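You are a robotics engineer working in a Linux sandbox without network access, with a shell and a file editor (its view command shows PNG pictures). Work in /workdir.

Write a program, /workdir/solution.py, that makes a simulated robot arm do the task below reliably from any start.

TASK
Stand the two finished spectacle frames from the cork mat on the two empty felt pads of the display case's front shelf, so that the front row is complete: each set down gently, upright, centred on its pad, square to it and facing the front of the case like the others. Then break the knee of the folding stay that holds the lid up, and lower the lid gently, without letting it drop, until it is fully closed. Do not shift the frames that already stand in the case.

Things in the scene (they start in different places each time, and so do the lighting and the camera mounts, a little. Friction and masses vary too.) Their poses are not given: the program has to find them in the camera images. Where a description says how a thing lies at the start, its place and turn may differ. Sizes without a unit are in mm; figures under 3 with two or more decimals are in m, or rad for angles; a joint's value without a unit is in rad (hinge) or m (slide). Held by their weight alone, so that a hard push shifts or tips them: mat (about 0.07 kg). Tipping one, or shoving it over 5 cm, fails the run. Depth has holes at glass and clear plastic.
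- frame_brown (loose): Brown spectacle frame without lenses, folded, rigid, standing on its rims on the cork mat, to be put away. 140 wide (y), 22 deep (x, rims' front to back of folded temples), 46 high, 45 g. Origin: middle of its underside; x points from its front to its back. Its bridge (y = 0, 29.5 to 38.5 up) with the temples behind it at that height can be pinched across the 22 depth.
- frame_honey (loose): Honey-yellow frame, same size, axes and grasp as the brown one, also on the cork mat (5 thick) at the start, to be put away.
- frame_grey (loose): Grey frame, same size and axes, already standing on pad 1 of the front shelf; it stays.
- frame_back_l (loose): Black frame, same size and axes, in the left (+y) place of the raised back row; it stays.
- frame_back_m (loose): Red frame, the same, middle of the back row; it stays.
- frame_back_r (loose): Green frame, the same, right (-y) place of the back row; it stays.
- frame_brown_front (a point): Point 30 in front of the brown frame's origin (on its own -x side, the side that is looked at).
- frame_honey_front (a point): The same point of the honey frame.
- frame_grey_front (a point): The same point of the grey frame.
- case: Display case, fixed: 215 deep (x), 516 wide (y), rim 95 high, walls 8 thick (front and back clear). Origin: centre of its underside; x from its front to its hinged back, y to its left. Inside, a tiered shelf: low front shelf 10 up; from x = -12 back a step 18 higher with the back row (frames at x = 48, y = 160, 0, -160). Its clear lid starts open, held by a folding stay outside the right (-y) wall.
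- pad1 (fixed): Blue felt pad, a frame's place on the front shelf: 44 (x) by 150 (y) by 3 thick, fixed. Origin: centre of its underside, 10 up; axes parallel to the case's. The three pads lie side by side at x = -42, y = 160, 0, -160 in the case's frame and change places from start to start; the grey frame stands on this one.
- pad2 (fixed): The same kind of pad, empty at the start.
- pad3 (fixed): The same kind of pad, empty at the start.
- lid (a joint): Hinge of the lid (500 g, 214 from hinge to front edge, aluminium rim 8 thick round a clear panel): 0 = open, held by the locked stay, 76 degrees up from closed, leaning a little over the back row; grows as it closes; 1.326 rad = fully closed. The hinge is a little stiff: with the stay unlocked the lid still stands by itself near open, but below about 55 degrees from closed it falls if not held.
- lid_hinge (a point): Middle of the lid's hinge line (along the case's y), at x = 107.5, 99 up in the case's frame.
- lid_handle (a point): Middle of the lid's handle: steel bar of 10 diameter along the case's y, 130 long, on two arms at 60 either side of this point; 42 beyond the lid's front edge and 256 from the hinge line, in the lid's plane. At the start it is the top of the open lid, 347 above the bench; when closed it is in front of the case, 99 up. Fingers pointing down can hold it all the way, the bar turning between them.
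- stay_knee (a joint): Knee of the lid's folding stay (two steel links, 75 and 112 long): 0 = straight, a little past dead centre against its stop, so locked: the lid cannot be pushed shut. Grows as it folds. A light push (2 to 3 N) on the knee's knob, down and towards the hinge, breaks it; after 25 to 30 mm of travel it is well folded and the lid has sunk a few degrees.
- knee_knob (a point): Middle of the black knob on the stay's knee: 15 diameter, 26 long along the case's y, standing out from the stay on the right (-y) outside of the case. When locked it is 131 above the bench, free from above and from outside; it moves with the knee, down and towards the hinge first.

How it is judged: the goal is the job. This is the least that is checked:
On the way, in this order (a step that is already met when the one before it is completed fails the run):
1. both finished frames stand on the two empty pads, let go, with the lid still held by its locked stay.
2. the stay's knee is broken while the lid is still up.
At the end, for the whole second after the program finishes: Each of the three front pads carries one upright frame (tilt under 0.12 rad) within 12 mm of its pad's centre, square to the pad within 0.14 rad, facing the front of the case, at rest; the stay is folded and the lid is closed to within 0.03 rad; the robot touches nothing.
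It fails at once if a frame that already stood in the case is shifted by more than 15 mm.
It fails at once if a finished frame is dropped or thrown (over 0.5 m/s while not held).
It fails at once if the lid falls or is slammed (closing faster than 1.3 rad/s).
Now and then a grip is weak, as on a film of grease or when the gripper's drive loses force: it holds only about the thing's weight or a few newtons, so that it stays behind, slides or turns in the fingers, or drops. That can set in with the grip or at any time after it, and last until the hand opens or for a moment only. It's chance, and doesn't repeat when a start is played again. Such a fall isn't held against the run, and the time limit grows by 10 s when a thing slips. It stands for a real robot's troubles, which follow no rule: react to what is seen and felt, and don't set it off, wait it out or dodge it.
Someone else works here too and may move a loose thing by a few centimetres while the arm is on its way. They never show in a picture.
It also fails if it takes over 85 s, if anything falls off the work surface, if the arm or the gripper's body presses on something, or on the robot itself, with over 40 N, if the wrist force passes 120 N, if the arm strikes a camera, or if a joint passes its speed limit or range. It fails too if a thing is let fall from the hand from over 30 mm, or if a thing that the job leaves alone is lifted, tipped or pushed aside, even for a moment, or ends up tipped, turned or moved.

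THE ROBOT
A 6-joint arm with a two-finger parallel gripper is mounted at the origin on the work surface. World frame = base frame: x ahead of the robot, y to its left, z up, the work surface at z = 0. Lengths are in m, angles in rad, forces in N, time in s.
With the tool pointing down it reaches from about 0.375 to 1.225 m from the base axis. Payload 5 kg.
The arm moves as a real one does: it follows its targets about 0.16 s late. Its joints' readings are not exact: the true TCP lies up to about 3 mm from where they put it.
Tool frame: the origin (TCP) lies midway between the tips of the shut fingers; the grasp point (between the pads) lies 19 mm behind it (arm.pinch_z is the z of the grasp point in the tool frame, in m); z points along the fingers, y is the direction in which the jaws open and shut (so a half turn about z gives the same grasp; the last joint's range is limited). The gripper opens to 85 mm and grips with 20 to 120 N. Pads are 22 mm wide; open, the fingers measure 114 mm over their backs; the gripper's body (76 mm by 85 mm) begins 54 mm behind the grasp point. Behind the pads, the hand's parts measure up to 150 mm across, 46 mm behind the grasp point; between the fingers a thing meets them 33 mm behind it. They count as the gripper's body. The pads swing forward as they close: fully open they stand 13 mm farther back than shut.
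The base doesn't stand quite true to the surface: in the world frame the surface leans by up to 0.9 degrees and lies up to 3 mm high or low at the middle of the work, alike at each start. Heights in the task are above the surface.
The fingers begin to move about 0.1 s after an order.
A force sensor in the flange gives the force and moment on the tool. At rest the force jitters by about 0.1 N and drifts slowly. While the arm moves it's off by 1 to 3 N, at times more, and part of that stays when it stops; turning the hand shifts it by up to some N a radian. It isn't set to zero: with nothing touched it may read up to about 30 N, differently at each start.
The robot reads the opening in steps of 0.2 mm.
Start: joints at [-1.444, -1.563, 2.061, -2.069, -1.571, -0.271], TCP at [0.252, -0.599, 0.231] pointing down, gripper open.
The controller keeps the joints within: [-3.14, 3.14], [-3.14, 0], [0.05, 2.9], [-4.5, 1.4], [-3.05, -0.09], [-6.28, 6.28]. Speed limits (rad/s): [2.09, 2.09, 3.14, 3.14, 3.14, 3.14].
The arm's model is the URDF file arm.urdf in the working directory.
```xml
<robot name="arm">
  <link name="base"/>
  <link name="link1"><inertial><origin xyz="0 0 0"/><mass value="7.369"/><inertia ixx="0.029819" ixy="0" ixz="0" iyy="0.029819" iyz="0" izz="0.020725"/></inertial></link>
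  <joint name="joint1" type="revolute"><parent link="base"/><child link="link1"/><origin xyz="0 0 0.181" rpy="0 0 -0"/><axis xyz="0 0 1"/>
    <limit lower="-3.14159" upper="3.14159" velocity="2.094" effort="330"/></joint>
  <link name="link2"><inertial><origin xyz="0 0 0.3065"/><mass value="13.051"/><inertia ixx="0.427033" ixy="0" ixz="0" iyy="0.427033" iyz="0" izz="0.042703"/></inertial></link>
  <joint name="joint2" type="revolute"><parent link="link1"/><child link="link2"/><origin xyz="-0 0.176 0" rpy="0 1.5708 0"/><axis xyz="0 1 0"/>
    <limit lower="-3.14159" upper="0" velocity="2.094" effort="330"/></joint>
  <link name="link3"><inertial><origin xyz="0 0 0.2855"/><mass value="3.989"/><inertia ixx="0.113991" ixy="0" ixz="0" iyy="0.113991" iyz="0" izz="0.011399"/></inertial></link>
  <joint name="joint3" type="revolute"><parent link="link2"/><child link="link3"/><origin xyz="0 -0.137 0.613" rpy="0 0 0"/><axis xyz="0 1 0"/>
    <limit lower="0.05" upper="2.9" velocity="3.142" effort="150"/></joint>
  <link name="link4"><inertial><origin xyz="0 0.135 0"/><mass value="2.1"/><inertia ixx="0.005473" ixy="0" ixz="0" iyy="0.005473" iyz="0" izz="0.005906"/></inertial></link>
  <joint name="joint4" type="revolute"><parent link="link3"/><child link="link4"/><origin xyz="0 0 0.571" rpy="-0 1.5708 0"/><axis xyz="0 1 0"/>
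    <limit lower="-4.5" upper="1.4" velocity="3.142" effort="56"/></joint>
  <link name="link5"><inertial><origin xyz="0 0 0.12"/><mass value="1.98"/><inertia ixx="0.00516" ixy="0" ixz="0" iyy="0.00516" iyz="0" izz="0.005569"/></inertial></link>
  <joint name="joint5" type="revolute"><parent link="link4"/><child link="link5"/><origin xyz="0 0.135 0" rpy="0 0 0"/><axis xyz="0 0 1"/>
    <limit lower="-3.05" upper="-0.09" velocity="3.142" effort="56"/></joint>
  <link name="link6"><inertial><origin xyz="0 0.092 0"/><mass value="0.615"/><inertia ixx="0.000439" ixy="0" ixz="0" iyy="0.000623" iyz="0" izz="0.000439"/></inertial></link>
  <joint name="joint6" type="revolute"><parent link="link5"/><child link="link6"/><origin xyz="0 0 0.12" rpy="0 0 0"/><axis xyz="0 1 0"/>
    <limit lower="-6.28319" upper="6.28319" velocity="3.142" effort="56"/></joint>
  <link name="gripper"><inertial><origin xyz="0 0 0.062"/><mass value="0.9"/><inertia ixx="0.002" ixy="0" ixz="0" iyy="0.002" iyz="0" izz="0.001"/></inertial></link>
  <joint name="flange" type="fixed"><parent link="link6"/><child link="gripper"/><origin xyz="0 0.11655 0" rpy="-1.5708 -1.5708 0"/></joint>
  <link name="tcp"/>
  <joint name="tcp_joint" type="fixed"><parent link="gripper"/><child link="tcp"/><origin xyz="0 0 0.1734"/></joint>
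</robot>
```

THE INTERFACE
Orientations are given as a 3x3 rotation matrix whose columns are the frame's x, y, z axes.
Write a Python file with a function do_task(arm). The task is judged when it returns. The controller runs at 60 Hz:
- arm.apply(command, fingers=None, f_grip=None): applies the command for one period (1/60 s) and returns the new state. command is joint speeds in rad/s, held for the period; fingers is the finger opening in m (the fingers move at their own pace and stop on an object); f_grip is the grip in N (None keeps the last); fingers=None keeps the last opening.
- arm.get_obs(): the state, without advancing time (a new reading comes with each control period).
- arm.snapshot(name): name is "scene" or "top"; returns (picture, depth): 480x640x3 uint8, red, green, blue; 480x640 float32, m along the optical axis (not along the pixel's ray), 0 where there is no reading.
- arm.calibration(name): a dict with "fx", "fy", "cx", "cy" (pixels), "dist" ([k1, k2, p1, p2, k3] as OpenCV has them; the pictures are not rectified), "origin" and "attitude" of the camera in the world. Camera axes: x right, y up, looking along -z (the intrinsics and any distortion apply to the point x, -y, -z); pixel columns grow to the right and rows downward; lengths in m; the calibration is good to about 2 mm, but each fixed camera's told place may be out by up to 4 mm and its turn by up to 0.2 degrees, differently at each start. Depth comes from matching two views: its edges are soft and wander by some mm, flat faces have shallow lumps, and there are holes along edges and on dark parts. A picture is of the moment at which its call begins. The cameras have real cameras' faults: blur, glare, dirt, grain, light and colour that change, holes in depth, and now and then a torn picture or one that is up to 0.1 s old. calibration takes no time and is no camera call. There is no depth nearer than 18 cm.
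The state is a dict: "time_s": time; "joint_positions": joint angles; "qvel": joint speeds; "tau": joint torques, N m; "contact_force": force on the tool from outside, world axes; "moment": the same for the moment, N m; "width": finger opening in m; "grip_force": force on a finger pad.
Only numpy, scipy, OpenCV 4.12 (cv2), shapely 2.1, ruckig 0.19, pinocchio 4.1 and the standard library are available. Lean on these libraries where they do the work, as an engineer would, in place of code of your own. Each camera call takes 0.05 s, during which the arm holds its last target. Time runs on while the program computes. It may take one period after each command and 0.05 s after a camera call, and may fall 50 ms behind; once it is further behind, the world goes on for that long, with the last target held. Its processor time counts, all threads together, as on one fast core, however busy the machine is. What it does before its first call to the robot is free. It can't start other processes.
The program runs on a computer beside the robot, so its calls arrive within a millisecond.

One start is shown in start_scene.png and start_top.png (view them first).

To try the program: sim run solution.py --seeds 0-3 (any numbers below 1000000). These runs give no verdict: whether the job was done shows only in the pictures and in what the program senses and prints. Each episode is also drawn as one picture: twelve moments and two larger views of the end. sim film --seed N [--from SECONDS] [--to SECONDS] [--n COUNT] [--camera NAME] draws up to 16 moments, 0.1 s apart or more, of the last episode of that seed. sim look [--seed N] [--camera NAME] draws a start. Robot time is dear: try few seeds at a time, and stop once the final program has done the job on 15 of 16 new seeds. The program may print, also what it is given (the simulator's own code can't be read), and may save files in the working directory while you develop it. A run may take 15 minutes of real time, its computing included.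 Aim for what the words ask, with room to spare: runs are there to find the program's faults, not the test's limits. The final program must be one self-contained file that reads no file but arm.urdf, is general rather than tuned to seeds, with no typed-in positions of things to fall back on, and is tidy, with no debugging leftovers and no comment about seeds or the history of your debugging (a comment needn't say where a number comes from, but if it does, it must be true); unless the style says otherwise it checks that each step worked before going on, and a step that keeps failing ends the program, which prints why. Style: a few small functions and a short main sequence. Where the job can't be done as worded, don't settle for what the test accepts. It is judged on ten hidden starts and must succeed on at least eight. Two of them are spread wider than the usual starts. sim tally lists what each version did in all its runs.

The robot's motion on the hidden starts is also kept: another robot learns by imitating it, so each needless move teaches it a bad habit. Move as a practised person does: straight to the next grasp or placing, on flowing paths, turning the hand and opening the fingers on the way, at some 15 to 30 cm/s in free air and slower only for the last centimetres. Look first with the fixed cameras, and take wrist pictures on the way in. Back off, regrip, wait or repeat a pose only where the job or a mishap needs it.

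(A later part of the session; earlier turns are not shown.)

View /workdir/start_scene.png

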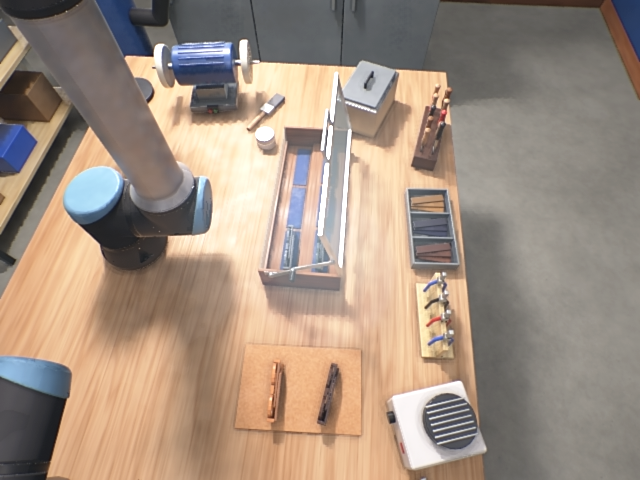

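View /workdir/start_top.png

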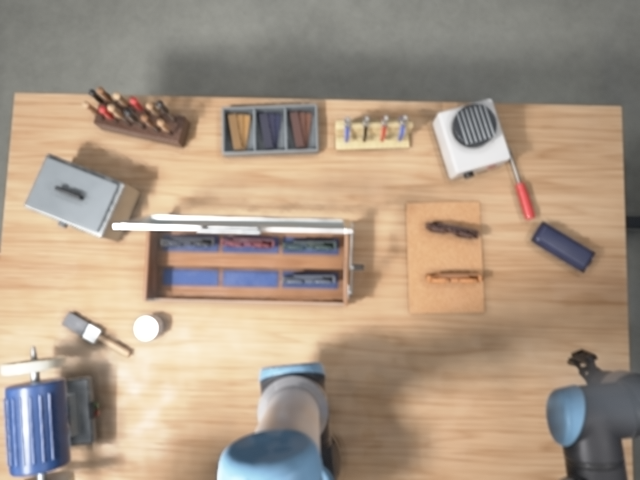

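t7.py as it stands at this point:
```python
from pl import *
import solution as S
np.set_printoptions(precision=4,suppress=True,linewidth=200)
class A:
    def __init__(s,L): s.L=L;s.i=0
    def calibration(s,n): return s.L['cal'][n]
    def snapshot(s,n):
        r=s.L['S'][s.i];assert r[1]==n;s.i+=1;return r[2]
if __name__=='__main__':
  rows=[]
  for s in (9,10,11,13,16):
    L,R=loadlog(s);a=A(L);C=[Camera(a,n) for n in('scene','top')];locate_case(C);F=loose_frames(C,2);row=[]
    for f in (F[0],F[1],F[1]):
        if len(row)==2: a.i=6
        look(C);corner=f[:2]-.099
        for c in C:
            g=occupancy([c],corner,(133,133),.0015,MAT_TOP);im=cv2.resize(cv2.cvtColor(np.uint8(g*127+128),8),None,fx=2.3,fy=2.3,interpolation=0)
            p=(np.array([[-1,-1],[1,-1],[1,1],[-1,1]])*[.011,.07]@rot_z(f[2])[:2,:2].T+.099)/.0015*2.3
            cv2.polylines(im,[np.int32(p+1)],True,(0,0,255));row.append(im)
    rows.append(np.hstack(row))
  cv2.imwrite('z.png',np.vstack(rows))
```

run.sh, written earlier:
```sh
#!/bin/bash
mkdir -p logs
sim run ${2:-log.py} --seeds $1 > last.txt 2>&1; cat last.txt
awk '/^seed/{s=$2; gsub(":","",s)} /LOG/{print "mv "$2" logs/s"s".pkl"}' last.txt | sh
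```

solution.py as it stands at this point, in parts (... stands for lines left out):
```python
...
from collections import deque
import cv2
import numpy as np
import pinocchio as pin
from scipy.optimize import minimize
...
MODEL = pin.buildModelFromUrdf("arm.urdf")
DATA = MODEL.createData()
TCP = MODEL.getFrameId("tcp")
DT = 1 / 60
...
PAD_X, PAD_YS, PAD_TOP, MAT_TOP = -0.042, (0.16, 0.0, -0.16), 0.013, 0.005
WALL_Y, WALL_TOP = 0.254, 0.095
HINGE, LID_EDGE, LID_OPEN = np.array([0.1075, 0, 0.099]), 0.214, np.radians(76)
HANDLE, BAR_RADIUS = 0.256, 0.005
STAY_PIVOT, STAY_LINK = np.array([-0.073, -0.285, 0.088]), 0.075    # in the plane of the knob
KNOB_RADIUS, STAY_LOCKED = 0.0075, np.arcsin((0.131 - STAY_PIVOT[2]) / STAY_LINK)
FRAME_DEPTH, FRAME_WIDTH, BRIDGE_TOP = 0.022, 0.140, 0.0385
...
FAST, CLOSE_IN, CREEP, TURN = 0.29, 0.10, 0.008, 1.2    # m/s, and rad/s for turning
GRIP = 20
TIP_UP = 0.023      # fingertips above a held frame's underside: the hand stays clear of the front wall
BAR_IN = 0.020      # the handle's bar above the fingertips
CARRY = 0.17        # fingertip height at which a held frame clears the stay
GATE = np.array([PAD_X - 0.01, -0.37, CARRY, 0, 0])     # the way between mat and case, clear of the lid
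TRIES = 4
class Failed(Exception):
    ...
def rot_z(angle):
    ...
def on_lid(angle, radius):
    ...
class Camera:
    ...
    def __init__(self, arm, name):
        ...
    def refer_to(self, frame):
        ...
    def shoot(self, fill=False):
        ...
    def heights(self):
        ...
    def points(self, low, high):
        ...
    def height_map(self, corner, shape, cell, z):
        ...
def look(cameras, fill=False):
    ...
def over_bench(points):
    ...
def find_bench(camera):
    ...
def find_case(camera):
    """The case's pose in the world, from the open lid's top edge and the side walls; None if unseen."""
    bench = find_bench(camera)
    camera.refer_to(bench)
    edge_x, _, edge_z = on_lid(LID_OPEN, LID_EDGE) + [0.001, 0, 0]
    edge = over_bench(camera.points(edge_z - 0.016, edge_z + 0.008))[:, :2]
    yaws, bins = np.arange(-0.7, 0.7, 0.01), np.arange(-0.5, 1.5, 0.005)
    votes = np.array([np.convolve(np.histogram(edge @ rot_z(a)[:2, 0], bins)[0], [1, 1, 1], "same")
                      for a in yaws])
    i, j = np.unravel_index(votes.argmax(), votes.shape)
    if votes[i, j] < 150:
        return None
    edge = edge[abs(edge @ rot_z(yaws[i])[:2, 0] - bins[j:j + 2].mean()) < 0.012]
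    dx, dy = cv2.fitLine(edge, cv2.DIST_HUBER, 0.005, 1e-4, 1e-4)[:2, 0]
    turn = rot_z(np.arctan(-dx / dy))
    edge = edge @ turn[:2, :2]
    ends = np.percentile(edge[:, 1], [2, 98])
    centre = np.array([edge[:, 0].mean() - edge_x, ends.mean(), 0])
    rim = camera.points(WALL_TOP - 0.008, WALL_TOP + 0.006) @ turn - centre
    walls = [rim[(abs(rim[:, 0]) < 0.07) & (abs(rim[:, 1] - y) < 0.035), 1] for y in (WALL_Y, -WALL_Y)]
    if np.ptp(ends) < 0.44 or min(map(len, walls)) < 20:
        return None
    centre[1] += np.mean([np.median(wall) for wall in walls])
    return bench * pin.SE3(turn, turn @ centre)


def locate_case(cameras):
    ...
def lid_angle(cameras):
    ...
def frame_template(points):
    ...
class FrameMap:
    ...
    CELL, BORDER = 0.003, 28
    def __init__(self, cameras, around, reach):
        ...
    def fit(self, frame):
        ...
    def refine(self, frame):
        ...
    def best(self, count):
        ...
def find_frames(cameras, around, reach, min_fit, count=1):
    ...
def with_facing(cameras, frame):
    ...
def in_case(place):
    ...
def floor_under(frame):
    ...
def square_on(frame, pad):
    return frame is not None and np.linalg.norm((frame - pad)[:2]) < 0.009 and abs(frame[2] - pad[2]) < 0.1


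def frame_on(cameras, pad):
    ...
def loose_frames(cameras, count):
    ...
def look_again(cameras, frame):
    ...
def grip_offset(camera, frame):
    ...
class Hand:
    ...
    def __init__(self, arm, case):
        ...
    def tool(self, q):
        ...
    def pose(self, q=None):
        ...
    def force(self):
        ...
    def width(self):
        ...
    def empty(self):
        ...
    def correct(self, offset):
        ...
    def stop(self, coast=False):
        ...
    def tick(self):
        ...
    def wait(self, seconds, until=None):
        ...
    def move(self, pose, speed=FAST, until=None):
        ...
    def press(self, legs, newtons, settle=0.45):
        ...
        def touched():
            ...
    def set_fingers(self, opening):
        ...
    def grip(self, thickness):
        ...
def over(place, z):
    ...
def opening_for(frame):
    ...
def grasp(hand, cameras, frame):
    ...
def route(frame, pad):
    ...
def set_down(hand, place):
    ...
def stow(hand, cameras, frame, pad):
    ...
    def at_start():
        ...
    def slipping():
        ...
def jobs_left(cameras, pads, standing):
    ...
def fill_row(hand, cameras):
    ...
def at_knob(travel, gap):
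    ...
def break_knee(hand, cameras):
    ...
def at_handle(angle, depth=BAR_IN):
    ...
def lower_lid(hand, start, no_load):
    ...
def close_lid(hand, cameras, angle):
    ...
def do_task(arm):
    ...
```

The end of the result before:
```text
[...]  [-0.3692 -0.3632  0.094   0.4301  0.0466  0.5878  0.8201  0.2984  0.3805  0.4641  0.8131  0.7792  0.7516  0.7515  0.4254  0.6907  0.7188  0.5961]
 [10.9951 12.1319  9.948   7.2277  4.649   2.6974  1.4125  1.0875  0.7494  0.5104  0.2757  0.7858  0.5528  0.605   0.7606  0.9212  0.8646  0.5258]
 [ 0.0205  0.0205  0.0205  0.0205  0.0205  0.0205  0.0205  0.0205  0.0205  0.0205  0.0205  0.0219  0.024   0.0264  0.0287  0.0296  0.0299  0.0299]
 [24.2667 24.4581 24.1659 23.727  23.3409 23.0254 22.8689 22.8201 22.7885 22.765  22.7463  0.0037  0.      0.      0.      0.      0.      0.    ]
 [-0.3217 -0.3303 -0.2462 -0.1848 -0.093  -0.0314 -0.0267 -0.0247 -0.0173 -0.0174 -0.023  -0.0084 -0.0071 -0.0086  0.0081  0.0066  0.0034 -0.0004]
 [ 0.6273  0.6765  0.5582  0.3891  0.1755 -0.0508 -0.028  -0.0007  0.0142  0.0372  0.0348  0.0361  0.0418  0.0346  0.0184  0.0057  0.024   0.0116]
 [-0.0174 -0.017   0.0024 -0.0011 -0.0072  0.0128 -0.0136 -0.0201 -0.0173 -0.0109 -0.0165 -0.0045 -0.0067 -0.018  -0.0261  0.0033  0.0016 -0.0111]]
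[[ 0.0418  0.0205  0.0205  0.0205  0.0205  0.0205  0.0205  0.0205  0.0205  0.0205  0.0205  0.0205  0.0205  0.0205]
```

```bash
cd /workdir; cat > t15.py <<'E'
from t7 import *
L,R=loadlog(25);a=A(L);C=[Camera(a,n) for n in('scene','top')];_,C=locate_case(C);F=loose_frames(C,2);print([(round(t,1),n) for t,n,_ in L['S']]);row=[]
pad=np.array([PAD_X,.16,0])
for i,f in ((0,F[0]),(4,F[0]),(6,F[0]),(7,pad),(8,pad),(12,pad),(13,pad)):
    a.i=i;c=C[L['S'][i][1]=='top'];c.shoot();h=c.height_map(f[:2]-[.05,.09],(100,180),.001,floor_under(f)+.04)
    im=cv2.resize(dev.hcol(np.nan_to_num(h),np.isfinite(h),0,.07),None,fx=2.7,fy=2.7,interpolation=0)
    p=(np.array([[-1,-1],[1,-1],[1,1],[-1,1]])*[.011,.07]@rot_z(f[2])[:2,:2].T+[.05,.09])*2700;cv2.polylines(im,[np.int32(p+1)],True,(255,255,255));row.append(im)
    print(i,FrameMap([c],f,(.01,.01,.15)).best(1)[0]-f)
cv2.imwrite('z.png',np.hstack(row))
E
python t15.py
```

View /workdir/z.png

```text
[(0, 'scene'), (0, 'top'), (1.8, 'scene'), (1.8, 'top'), (2.7, 'scene'), (2.7, 'top'), (3.2, 'scene'), (11.4, 'scene'), (11.4, 'top'), (12.3, 'scene'), (12.3, 'top'), (12.9, 'scene'), (18.2, 'scene'), (18.2, 'top'), (19.8, 'scene'), (19.8, 'top'), (27.8, 'scene'), (27.8, 'top')]
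0 [-0.0002 -0.0003  0.0196]
4 [ 0.0005 -0.0001 -0.0094]
6 [ 0.0019 -0.0006 -0.0474]
7 [-0.0009 -0.0054  0.0727]
8 [-0.003   0.0008  0.0627]
12 [-0.0015 -0.0051  0.0821]
13 [-0.0029  0.0004  0.1073]
```

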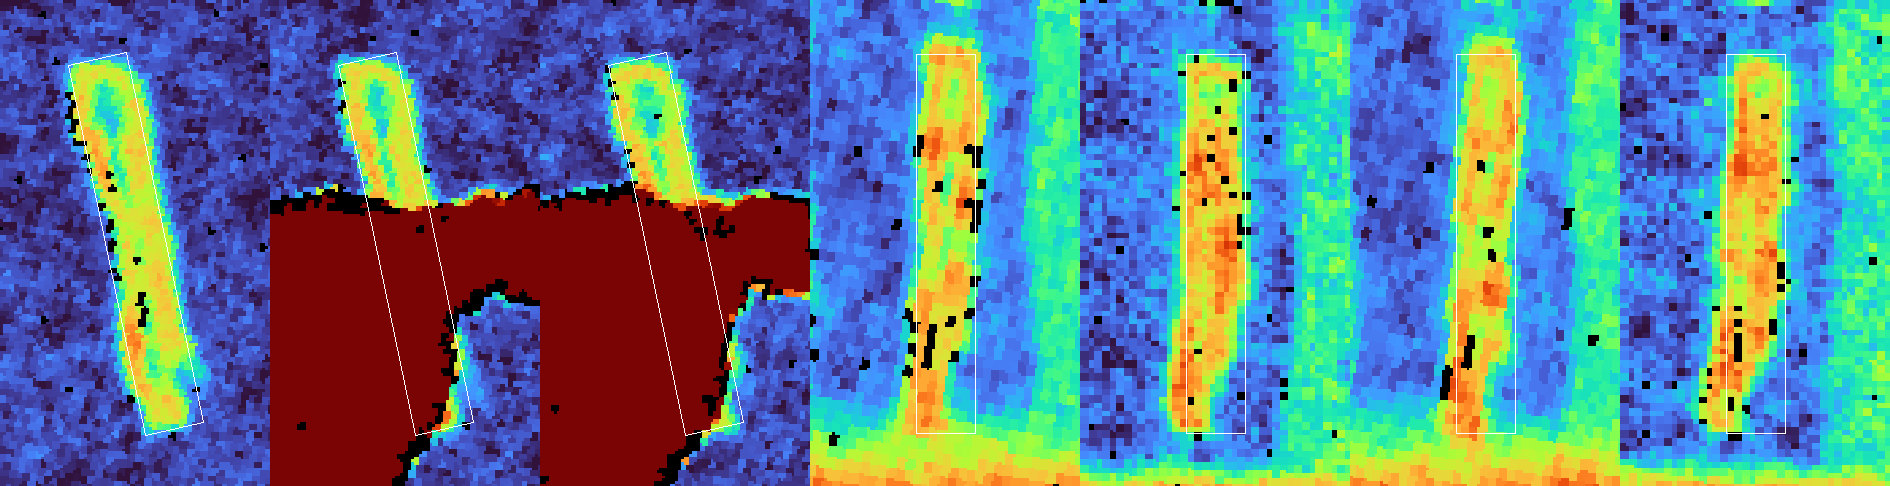

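```bash
cd /workdir; cat > t16.py <<'E'
from t7 import *
import solution as S
old=S.frame_template
def mk(x0,y0):
    def f(p):
        b=np.maximum(abs(p[...,0])-.011,abs(p[...,1])-.07);i=(b<0)&~((p[...,0]>x0)&(p[...,1]>y0));m=(b>=0)&(b<.012)
        return np.float32(i/i.sum()-m/m.sum())/2
    return f
D=[]
for s in [9,13,14,15,16]+list(range(17,29)):
    L,R=loadlog(s);a=A(L);C=[Camera(a,n) for n in('scene','top')];r=locate_case(C);C=r[1]
    pads=[np.array([PAD_X,y,0]) for y in PAD_YS];pads=[p for p in pads if frame_on(C,p) is None];a.i=len(L['S'])-6;look(C);D.append((C,pads))
for T in (old,mk(0,.05),mk(.003,.04),mk(0,.04)):
    S.frame_template=T;E=np.array([frame_on(C,p)-p for C,pads in D for p in pads]);print(E.mean(0),E.std(0),E.min(0),E.max(0))
E
python t16.py
```

```text
[ 0.0011 -0.0004  0.0091] [0.0016 0.0016 0.0204] [-0.0022 -0.003  -0.0326] [0.004  0.0026 0.0911]
[ 0.0014 -0.0003 -0.0026] [0.0016 0.0016 0.0205] [-0.0018 -0.003  -0.0464] [0.0045 0.0021 0.0782]
[ 0.0015  0.0001 -0.0042] [0.0016 0.0016 0.0205] [-0.0018 -0.0022 -0.0477] [0.0046 0.003  0.078 ]
[ 0.0016  0.0003 -0.0062] [0.0016 0.0015 0.0209] [-0.0018 -0.0021 -0.0497] [0.0046 0.003  0.0781]
```

```bash
cd /workdir; python - <<'E'
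s=open('solution.py').read()
s=s.replace("abs(frame[2] - pad[2]) < 0.1\n","abs(frame[2] - pad[2]) < 0.11\n")
s=s.replace("    edge_x, _, edge_z = on_lid(LID_OPEN, LID_EDGE) + [0.001, 0, 0]\n","    edge_x, _, edge_z = on_lid(LID_OPEN, LID_EDGE) + [0.001, 0, 0]      # it is seen 1 mm farther back\n")
open('solution.py','w').write(s)
E
sed -n '145,560p' solution.py; awk 'length>120' solution.py
```

```bash
cd /workdir; sim run solution.py --seeds 1000-1007 | sed 's,(forces.*limit),,' | grep -v printed
```

```text
        look(cameras, fill=tried > 1)
        seen = {camera: pose for camera in cameras if (pose := find_case(camera)) is not None}
        poses = list(seen.values())
        if len(poses) >= (2 if tried <= TRIES else 1) and pin.log6(poses[0].actInv(poses[-1])).isZero(0.025):
            for camera, pose in seen.items():
                camera.refer_to(pose)
            return pin.SE3.Interpolate(poses[0], poses[-1], 0.5), list(seen)
    raise Failed("the cameras do not show where the open case is")


def lid_angle(cameras):
    """Look how far the lid is up from closed, going by its front edge."""
    for _ in range(TRIES):
        look(cameras)
        p = np.vstack([camera.points(0.09, 0.33) for camera in cameras]) - HINGE
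        p = p[(abs(p[:, 1]) < 0.24) & (abs(np.hypot(p[:, 0], p[:, 2]) - LID_EDGE + 0.003) < 0.008)]
        angles, strips = np.arctan2(p[:, 2], -p[:, 0]), np.floor(p[:, 1] / 0.01)
        tried = np.arange(-0.02, 1.4, 0.02)
        cover = [len(np.unique(strips[abs(angles - a) < 0.015])) for a in tried]
        if max(cover) >= 18:
            return np.median(angles[abs(angles - tried[np.argmax(cover)]) < 0.045])
    raise Failed("the lid's front edge is not to be seen")


def frame_template(points):
    """Weights, at points in a frame's own axes, that reward a filled outline with a free margin."""
    beyond = np.maximum(abs(points[..., 0]) - FRAME_DEPTH / 2, abs(points[..., 1]) - FRAME_WIDTH / 2)
    inside, margin = beyond < 0, (beyond >= 0) & (beyond < 0.012)
    return np.float32(inside / inside.sum() - margin / margin.sum()) / 2


class FrameMap:
    """What the last pictures show round a pose, at a standing frame's bridge height."""
    CELL, BORDER = 0.003, 28

    def __init__(self, cameras, around, reach):
        self.around, self.reach = around, reach
        half = np.ceil(np.array(reach[:2]) / self.CELL).astype(int) + self.BORDER
        self.corner = around[:2] - half * self.CELL
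        top = floor_under(around) + BRIDGE_TOP
        seen = np.array([c.height_map(self.corner, tuple(2 * half + 1), self.CELL, top) for c in cameras])
        known = seen < top + 0.02
        filled = np.where(known, np.clip((seen - top + 0.017) / 0.008, -1, 1), 0)   # 0 where hidden
        self.grid = cv2.GaussianBlur(np.float32(filled.sum(0) / np.maximum(known.sum(0), 1)), None, 0.6)
        self.samples = np.dstack(np.mgrid[-0.022:0.023:0.002, -0.081:0.082:0.002])
        self.weights = frame_template(self.samples)

    def fit(self, frame):
        """How well a frame at this pose explains the map: about 0.7 in full view, less if partly hidden."""
        at = (self.samples @ rot_z(frame[2])[:2, :2].T + frame[:2] - self.corner) / self.CELL
        return np.vdot(cv2.remap(self.grid, np.float32(at), None, cv2.INTER_LINEAR), self.weights)

    def refine(self, frame):
        step = np.array([0.003, 0.004, 0.04])
        return minimize(lambda pose: -self.fit(pose), frame, method="Nelder-Mead",
                        bounds=np.c_[frame - 3 * step, frame + 3 * step],
                        options=dict(initial_simplex=np.vstack([frame, frame + np.diag(step)]), maxfev=45)).x

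    def best(self, count):
        """The `count` distinct poses within reach that fit best."""
        k, turn = self.BORDER, self.reach[2]
        yaws = self.around[2] + np.linspace(-turn, turn, 2 * round(turn / 0.15) + 1)
        offsets = np.dstack(np.mgrid[-k:k + 1, -k:k + 1][::-1]) * self.CELL
        scores = np.array([cv2.matchTemplate(self.grid, frame_template(offsets @ rot_z(a)[:2, :2]), cv2.TM_CCORR)
                           for a in yaws])
        frames = []
        for _ in range(count):
            i, row, col = np.unravel_index(scores.argmax(), scores.shape)
            scores[:, max(row - 20, 0):row + 21, max(col - 15, 0):col + 16] = -1
            frames.append(self.refine(np.r_[self.corner + (np.array([col, row]) + k) * self.CELL, yaws[i]]))
        return frames


def find_frames(cameras, around, reach, min_fit, count=1):
    """Up to `count` standing frames within `reach` (x, y, yaw) of the pose `around`."""
    seen = FrameMap(cameras, around, reach)
    return [frame for frame in seen.best(count) if seen.fit(frame) > min_fit]


def with_facing(cameras, frame):
    """The frame, turned half round if its rims, which stand higher than its temples, are behind."""
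    floor = floor_under(frame)
    p = np.vstack([camera.points(floor + 0.025, floor + 0.06) for camera in cameras])
    x, y, z = ((p - [*frame[:2], 0]) @ rot_z(frame[2])).T
    front, back = (z[(abs(x - side) < 0.007) & (abs(abs(y) - 0.035) < 0.017)] for side in (-0.007, 0.007))
    if min(len(front), len(back)) > 20 and np.percentile(back, 80) > np.percentile(front, 80) + 0.0015:
        return frame - [0, 0, np.copysign(np.pi, frame[2])]
    return frame


def in_case(place):
    return place[1] > -WALL_Y


def floor_under(frame):
    return PAD_TOP if in_case(frame) else MAT_TOP


def square_on(frame, pad):
    return frame is not None and np.linalg.norm((frame - pad)[:2]) < 0.009 and abs(frame[2] - pad[2]) < 0.11


def frame_on(cameras, pad):
    """The frame that stands on or near a pad, or None."""
    return next(iter(find_frames(cameras, pad, (0.03, 0.04, 0.3), 0.45)), None)


def loose_frames(cameras, count):
    """The frames that stand on the bench to the right of the case, nearest the robot first."""
    for _ in range(TRIES):
        frames = find_frames(cameras, np.array([-0.05, -0.58, 0]), (0.33, 0.26, 1.5), 0.54, count)
        if len(frames) == count:
            return sorted((with_facing(cameras, frame) for frame in frames), key=lambda frame: frame[0])
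        look(cameras)
    raise Failed(f"{count} empty pad(s) but {len(frames)} frame(s) standing; one may have fallen over")


def look_again(cameras, frame):
    """Look at a frame that the hand partly hides: `frame` itself if unmoved, its new pose, or None."""
    look(cameras)
    seen = FrameMap(cameras, frame, (0.01, 0.01, 0.15) if in_case(frame) else (0.055, 0.055, 0.6))
    best, = seen.best(1)
    if seen.fit(best) < seen.fit(frame) + 0.08:
        return frame
    return best if seen.fit(best) > 0.27 else None


def grip_offset(camera, frame):
    """How far the shut fingers have pushed a frame across, which is how far off the hand is (x, y)."""
    camera.shoot()
    seen = FrameMap([camera], frame, (0.01, 0.01, 0))
    shifts = np.outer(np.arange(-0.006, 0.0061, 0.0005), rot_z(frame[2])[:, 0])
    best = max(shifts, key=lambda shift: seen.fit(frame + shift))
    trust = np.interp(seen.fit(frame + best), [0.15, 0.35], [0, 1])     # less, the more the hand hides
    return trust * best[:2]


# ---------------------------------------------------------------- moving

class Hand:
    """Moves the fingertips along straight legs whose corners and speed changes are rounded off.

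    A pose is (x, y, z, yaw, lean): at yaw 0 the jaws open along x, at lean 0 the fingers point down.
    """

    def __init__(self, arm, case):
        self.arm, self.case, self.obs = arm, case, arm.get_obs()
        self.q = np.array(self.obs["joint_positions"])
        side = np.sign(self.tool(self.q).rotation[0, 1])
        self.down = np.array([[0, side, 0], [side, 0, 0], [0, 0, -1]])
        self.fingers = None
        self.weak_for = 0.0         # seconds for which shut fingers have had little force
        self.bias = np.zeros(5)     # what to add to a pose seen by the cameras to get there
        self.aim = np.zeros(5)
        self.stop()

    def tool(self, q):
        pin.framesForwardKinematics(MODEL, DATA, np.asarray(q))
        return self.case.actInv(DATA.oMf[TCP])

    def pose(self, q=None):
        tool = self.tool(self.obs["joint_positions"] if q is None else q)
        _, lean, yaw = pin.rpy.matrixToRpy(tool.rotation @ self.down.T)
        return np.r_[tool.translation, np.unwrap([self.aim[3], yaw])[1], lean] - self.bias

    def force(self):
        return self.case.rotation.T @ self.obs["contact_force"]

    def width(self):
        return self.obs["width"]

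    def empty(self):
        """Whether the fingers are shut on nothing."""
        return self.fingers == 0 and self.width() < 0.003

    def correct(self, offset):
        """Take note that the hand is really `offset` (x, y) from where it thought."""
        self.bias[:2] -= offset
        self.aim = self.aim + [*offset, 0, 0, 0]

    def stop(self, coast=False):
        """Drop the rest of the path: stay here, or coast on to the arm's last target."""
        self.aim = self.pose(self.q if coast else None)
        self.give = np.zeros(3)     # how far the hand has yielded to a load
        self.windows = [deque([self.aim + self.bias] * n, n) for n in (13, 9)]
        self.wait(0.3 if coast else 0)

    def tick(self):
        pose = self.aim + self.bias
        for window in self.windows:
            window.append(pose)
            pose = np.mean(window, axis=0)
        goal = pin.SE3(pin.rpy.rpyToMatrix(0, pose[4], pose[3]) @ self.down, pose[:3] + self.give)
        twist = pin.log6(self.tool(self.q).actInv(goal)).vector / DT
        speeds = np.linalg.solve(pin.computeFrameJacobian(MODEL, DATA, self.q, TCP), twist)
        speeds /= max(1, np.max(abs(speeds) / (0.8 * MODEL.velocityLimit)))
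        self.q = self.q + speeds * DT
        self.obs = self.arm.apply(speeds, self.fingers, GRIP)
        self.weak_for = self.weak_for + DT if self.fingers == 0 and self.obs["grip_force"] < GRIP / 2 else 0

    def wait(self, seconds, until=None):
        """Let the path run out for a while; True if `until` came true first."""
        for _ in range(round(seconds / DT)):
            self.tick()
            if until and until():
                return True
        return False

    def move(self, pose, speed=FAST, until=None):
        """Add a leg, which flows into the next one; True if `until` came true on the way."""
        start, step = self.aim, pose - self.aim
        ticks = int(max(np.linalg.norm(step[:3]) / speed, np.linalg.norm(step[3:]) / TURN) / DT) + 1
        for i in range(1, ticks + 1):
            self.aim = start + step * i / ticks
            if self.wait(DT, until):
                return True
        return False

    def press(self, legs, newtons, settle=0.45):
        """Go down along (pose, speed) legs; stop and return True on a push back or a lost grip."""
        before = self.force()[2]

        def touched():
            return self.force()[2] - before > newtons or self.empty()

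        if any(self.move(pose, speed, touched) for pose, speed in legs) or self.wait(settle, touched):
            self.stop()
            return True
        return False

    def set_fingers(self, opening):
        """Open or shut the fingers and wait until they stand."""
        self.fingers = opening
        self.wait(0.17)
        for _ in range(30):
            before = self.width()
            self.wait(0.05)
            if abs(self.width() - before) < 0.0003:
                break

    def grip(self, thickness):
        """Shut the fingers; True if they hold something of this thickness firmly."""
        self.set_fingers(0)
        return abs(self.width() - thickness) < 0.004 and not self.weak_for


# ---------------------------------------------------------------- the frames

def over(place, z):
    """The hand's pose at height z over a frame or a pad."""
    return np.array([place[0], place[1], z, place[2], 0])


def opening_for(frame):
    return 0.036 if in_case(frame) else 0.055


def grasp(hand, cameras, frame):
    """Pinch a frame at its bridge, following it if it is moved; return where it stands, or None."""
    floor = floor_under(frame)
    for _ in range(TRIES + 2):
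        hand.fingers = opening_for(frame)
        hand.move(over(frame, floor + 0.07), 0.2)
        hand.wait(0.15)
        seen = look_again(cameras, frame)
        if seen is None:
            return None
        if seen is not frame:
            print("the frame has moved")
            frame = seen
            continue
        blocked = hand.press([(over(frame, floor + TIP_UP), CLOSE_IN)], 8, settle=0.33)
        if not blocked and look_again(cameras, frame) is frame and hand.grip(FRAME_DEPTH):
            offset = grip_offset(cameras[0], frame)
            hand.correct(offset)
            return frame + [*offset, 0]
        print("no good grip on the frame")
        hand.set_fingers(opening_for(frame))
    raise Failed("could not get a grip on a frame")


def route(frame, pad):
    """The (pose, speed) legs that take a gripped frame to 3 cm over its pad."""
    legs = [(over(frame, floor_under(frame) + TIP_UP + 0.02), CLOSE_IN)]
    if not in_case(frame):
        clear = np.interp(frame[1], [-0.5, -0.4], [0.11, CARRY])     # higher when near the stay
        legs += [(over(frame, clear), FAST), (GATE, FAST), (over(pad, CARRY), FAST)]
    return legs + [(over(pad, PAD_TOP + TIP_UP + 0.03), 0.2)]


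def set_down(hand, place):
    """Lower the held frame until it stands, let go and lift the fingers off it."""
    z = floor_under(place) + TIP_UP
    legs = [(over(place, z + 0.012), 0.08), (over(place, z + 0.002), 0.04)]
    if not hand.press(legs, 12, settle=0):
        hand.press([(over(place, z - 0.006), CREEP)], 3.5)
    if not hand.empty():
        if hand.pose()[2] > z + 0.025:
            raise Failed("something is in the way of the frame being set down")
        hand.give[2] = 0.0004       # take the load off first, so that the frame is let go at rest
        hand.wait(0.1)
        hand.set_fingers(0.030)
    hand.move(over(place, max(hand.aim[2], z + 0.03)), CLOSE_IN)


def stow(hand, cameras, frame, pad):
    """Take one frame to its pad; False if it gets lost on the way."""
    def at_start():
        return np.linalg.norm(hand.pose()[:2] - frame[:2]) < 0.03

    def slipping():
        return hand.empty() or (hand.weak_for > 0.2 and at_start())

    if not in_case(frame) and hand.aim[1] > GATE[1]:
        hand.move(GATE)
    hand.fingers = opening_for(frame)
    hand.move(over(frame, CARRY if in_case(frame) else 0.125))
    for _ in range(TRIES):
        frame = grasp(hand, cameras, frame)
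        if frame is None:
            return False
        if not any(hand.move(pose, speed, slipping) for pose, speed in route(frame, pad)):
            set_down(hand, pad)
            hand.move(over(pad, CARRY))
            return True
        print("the frame slipped")
        nearby = at_start()
        hand.stop(coast=True)
        if not nearby:
            return False
        if not hand.empty():
            set_down(hand, frame)
    raise Failed("a frame keeps slipping out of the fingers")


def jobs_left(cameras, pads, standing):
    """(frame, pad) pairs: frames that stand askew on their pads, then loose ones for empty pads."""
    empty = [pad for frame, pad in zip(standing, pads) if frame is None]
    askew = [(frame, pad) for frame, pad in zip(standing, pads) if frame is not None and not square_on(frame, pad)]
    return askew + (list(zip(loose_frames(cameras, len(empty)), empty)) if empty else [])


def fill_row(hand, cameras):
    """Fill the empty pads, and check the row from just above the knob, where all of it is in view."""
    pads = [np.array([PAD_X, y, 0]) for y in PAD_YS]
    pads = [pad for pad in pads if frame_on(cameras, pad) is None]
    if len(pads) != 2:
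        raise Failed(f"{len(pads)} pads look empty instead of 2")
    jobs = jobs_left(cameras, pads, [None, None])
    for _ in range(TRIES):
        stowed = all(stow(hand, cameras, frame, pad) for frame, pad in jobs)
        if not stowed:
            hand.move(np.r_[hand.aim[:2], CARRY, 0, 0])
            if hand.aim[1] < GATE[1]:
                hand.move(GATE)
        hand.fingers = 0.005
        hand.move(at_knob(0, 0.045))
        hand.move(at_knob(0, 0.02), CLOSE_IN)
        for pause in (0, 0.5):
            hand.wait(pause)
            look(cameras)
            standing = [frame_on(cameras, pad) for pad in pads]
            if all(map(square_on, standing, pads)):
                hand.correct([np.mean([frame[0] - PAD_X for frame in standing]), 0])
                return
        print("the front row is not right yet")
        jobs = jobs_left(cameras, pads, standing)
    raise Failed("the frames do not come to stand square on their pads")


# ---------------------------------------------------------------- the stay and the lid

def at_knob(travel, gap):
    """The hand's pose, leaning along the push, `gap` short of the knob once that has moved by `travel`."""
    angle = STAY_LOCKED - travel / STAY_LINK
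    along, back = np.array([[np.cos(angle), 0, np.sin(angle)], [-np.sin(angle), 0, np.cos(angle)]])
    return np.r_[STAY_PIVOT + STAY_LINK * along + (KNOB_RADIUS + gap) * back, 0, -0.45]


def break_knee(hand, cameras):
    """Push the knob along its arc until the lid has sunk; return the lid's angle."""
    for travel in (0.032, 0.036, 0.040):
        hand.press([(at_knob(share * travel, 0), 0.05) for share in (0, 0.5, 1)], 15, settle=0.35)
        angle = lid_angle(cameras)
        hand.move(at_knob(0.01, 0.04), 0.2)
        if angle < LID_OPEN - 0.03:
            return angle
        print("the stay's knee has not folded")
    raise Failed("pushing the knob does not fold the stay")


def at_handle(angle, depth=BAR_IN):
    """The hand's pose with the handle's bar `depth` above the fingertips."""
    return np.r_[on_lid(angle, HANDLE) - [0, 0, depth], 0, 0]


def lower_lid(hand, start, no_load):
    """Follow the handle's arc, yielding across it, until the lid lands or leaves the fingers."""
    angle = start
    while angle > -0.06 and not hand.empty():
        depth = BAR_IN + BAR_RADIUS * (start - angle)   # the turning bar rolls up between the pads
        angle -= DT * np.interp(angle, [0.02, 0.15], [CREEP / HANDLE, 0.6])
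        hand.aim = at_handle(angle, depth)
        hand.tick()
        x, _, z = hand.pose()[:3] + [0, 0, depth] - HINGE
        reached = np.arctan2(z, -x)
        upward = np.array([np.sin(reached), 0, np.cos(reached)])
        load = hand.force() - no_load
        if load @ upward > (7 if reached < 0.025 else 20):
            hand.stop()
            if reached > 0.12:
                raise Failed("the lid is blocked on its way down")
            return
        across = load - (load @ upward) * upward
        hand.give += 0.00025 * (across - np.clip(across, -1.5, 1.5)) * DT
    hand.stop(coast=True)
```

```text
seed 1000: ran (28.87 s, 0.06 s of it while the program computed)
  peaks : {'wrist_N': 25.08, 'joint_speed': 0.52}
    done: the front row is complete and the lid is closed
seed 1001: ran (28.3 s)
  peaks : {'wrist_N': 25.93, 'joint_speed': 0.54}
    done: the front row is complete and the lid is closed
seed 1002: ran (28.79 s, 0.06 s of it while the program computed)
  peaks : {'wrist_N': 25.68, 'joint_speed': 0.44}
    done: the front row is complete and the lid is closed
seed 1003: ran (28.25 s, 0.05 s of it while the program computed)
  peaks : {'wrist_N': 25.05, 'joint_speed': 0.53}
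    done: the front row is complete and the lid is closed
seed 1004: ran (27.52 s)
  peaks : {'wrist_N': 23.52, 'joint_speed': 0.44}
    done: the front row is complete and the lid is closed
seed 1005: ran (28.97 s)
  peaks : {'wrist_N': 26.98, 'joint_speed': 0.49}
    done: the front row is complete and the lid is closed
seed 1006: ran (28.95 s)
  peaks : {'wrist_N': 26.68, 'joint_speed': 0.53}
    done: the front row is complete and the lid is closed
seed 1007: ran (31.08 s)
  peaks : {'wrist_N': 29.72, 'joint_speed': 0.49}
    done: the front row is complete and the lid is closed
seed 1000 drawn, picture: /workdir/pics/film_60_1000.png
seed 1001 drawn, picture: /workdir/pics/film_60_1001.png
seed 1002 drawn, picture: /workdir/pics/film_60_1002.png
seed 1003 drawn, picture: /workdir/pics/film_60_1003.png
seed 1004 drawn, picture: /workdir/pics/film_60_1004.png
seed 1005 drawn, picture: /workdir/pics/film_60_1005.png
seed 1006 drawn, picture: /workdir/pics/film_60_1006.png
seed 1007 drawn, picture: /workdir/pics/film_60_1007.png
8 run
```

```bash
cd /workdir; sim run solution.py --seeds 1008-1015 | sed 's,(forces.*limit),,' | grep -v -E "printed|drawn"; python - <<'E'
import cv2,glob,numpy as np
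ims=[]
for s in range(1000,1016):
    im=cv2.imread(glob.glob(f'pics/film_*_{s}.png')[0])[675+140:675+345,70:470];im=cv2.resize(im,None,fx=1.6,fy=1.6,interpolation=2);cv2.putText(im,str(s),(5,22),0,.7,(0,0,255),2);ims.append(im)
ims+=[ims[0]*0]*2
cv2.imwrite('z.png',np.vstack([np.hstack(ims[i:i+3]) for i in range(0,18,3)]))
E
sim tally
```

View /workdir/z.png

```text
seed 1008: ran (28.98 s)
  peaks : {'wrist_N': 24.5, 'joint_speed': 0.49}
    done: the front row is complete and the lid is closed
seed 1009: ran (30.33 s)
  peaks : {'wrist_N': 25.25, 'joint_speed': 0.45}
    done: the front row is complete and the lid is closed
seed 1010: ran (30.13 s)
  peaks : {'wrist_N': 27.0, 'joint_speed': 0.39}
    done: the front row is complete and the lid is closed
seed 1011: ran (28.02 s)
  peaks : {'wrist_N': 25.83, 'joint_speed': 0.44}
    done: the front row is complete and the lid is closed
seed 1012: ran (27.47 s)
  peaks : {'wrist_N': 23.32, 'joint_speed': 0.47}
    done: the front row is complete and the lid is closed
seed 1013: ran (29.6 s)
  peaks : {'wrist_N': 25.79, 'joint_speed': 0.53}
    done: the front row is complete and the lid is closed
seed 1014: ran (28.02 s)
  peaks : {'wrist_N': 26.49, 'joint_speed': 0.43}
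    done: the front row is complete and the lid is closed
seed 1015: ran (27.33 s)
  peaks : {'wrist_N': 24.37, 'joint_speed': 0.4}
    done: the front row is complete and the lid is closed
8 run
version 1, grab.py: 4 runs, on seeds 0-3; peak wrist force 0 N, highest fall 0 mm, largest shift of a thing to be left alone 0 mm
version 2, grab.py: 12 runs, on seeds 4-15; peak wrist force 0 N, highest fall 0 mm, largest shift of a thing to be left alone 0 mm
version 3, log.py: 9 runs, on seeds 0-8; peak wrist force 53 N, highest fall 0 mm, largest shift of a thing to be left alone 0 mm
version 4, log.py: 8 runs, on seeds 9-16; peak wrist force 28 N, highest fall 0 mm, largest shift of a thing to be left alone 0 mm
version 5, inj1.py: 2 runs, on seeds 10,12; peak wrist force 81 N, highest fall 0 mm, largest shift of a thing to be left alone 0 mm
version 6, inj1.py: 2 runs, on seeds 11-12; peak wrist force 58 N, highest fall 0 mm, largest shift of a thing to be left alone 0 mm
version 7, log.py: 15 runs, on seeds 17-28; peak wrist force 27 N, highest fall 0 mm, largest shift of a thing to be left alone 0 mm
version 8, solution.py as it stands: 16 runs, on seeds 1000-1015; peak wrist force 30 N, highest fall 0 mm, largest shift of a thing to be left alone 0 mm
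```

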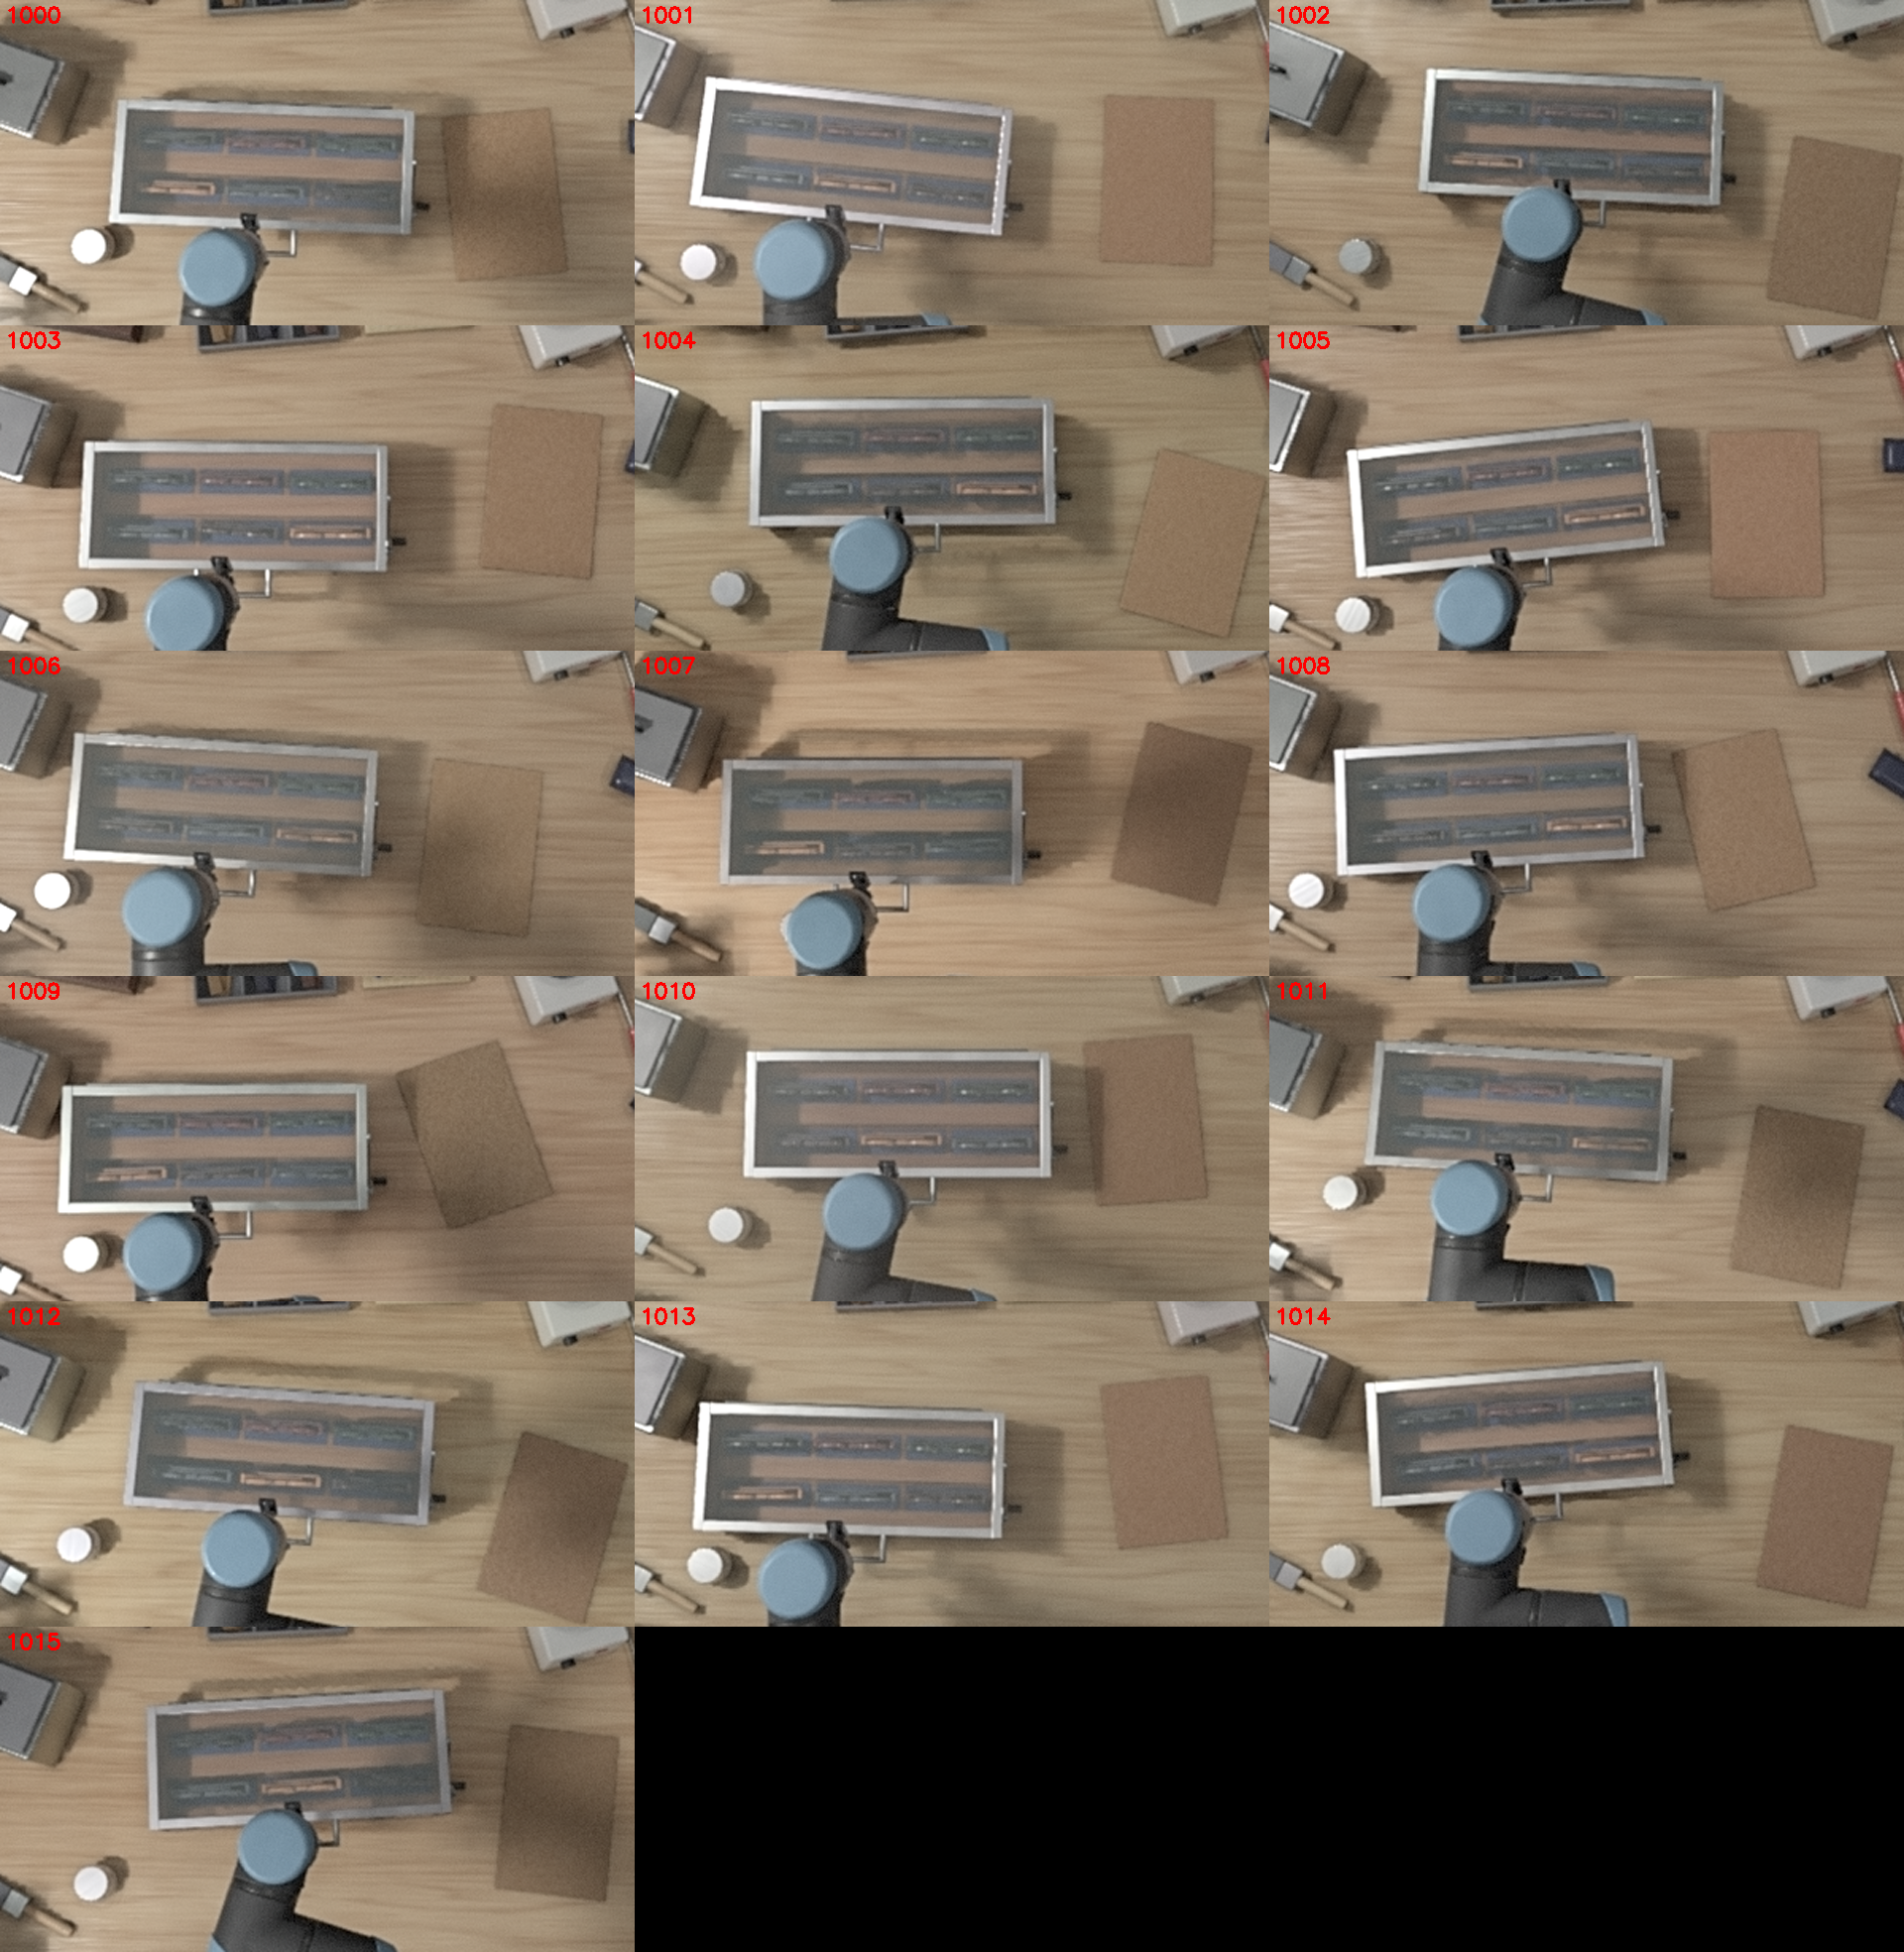

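```bash
cd /workdir; mkdir -p dev; mv t[0-9]*.py v.py v1.py dev.py pl.py log.py inj1.py grab.py run.sh last.txt z*.png m_*.png data logs dev/; rm -rf __pycache__; ls; sim tally | tail -1
```

```text
acc_scene.npy
acc_top.npy
arm.urdf
dev
pics
solution.py
start_scene.png
start_top.png
version 8, solution.py as it stands: 16 runs, on seeds 1000-1015; peak wrist force 30 N, highest fall 0 mm, largest shift of a thing to be left alone 0 mm
```

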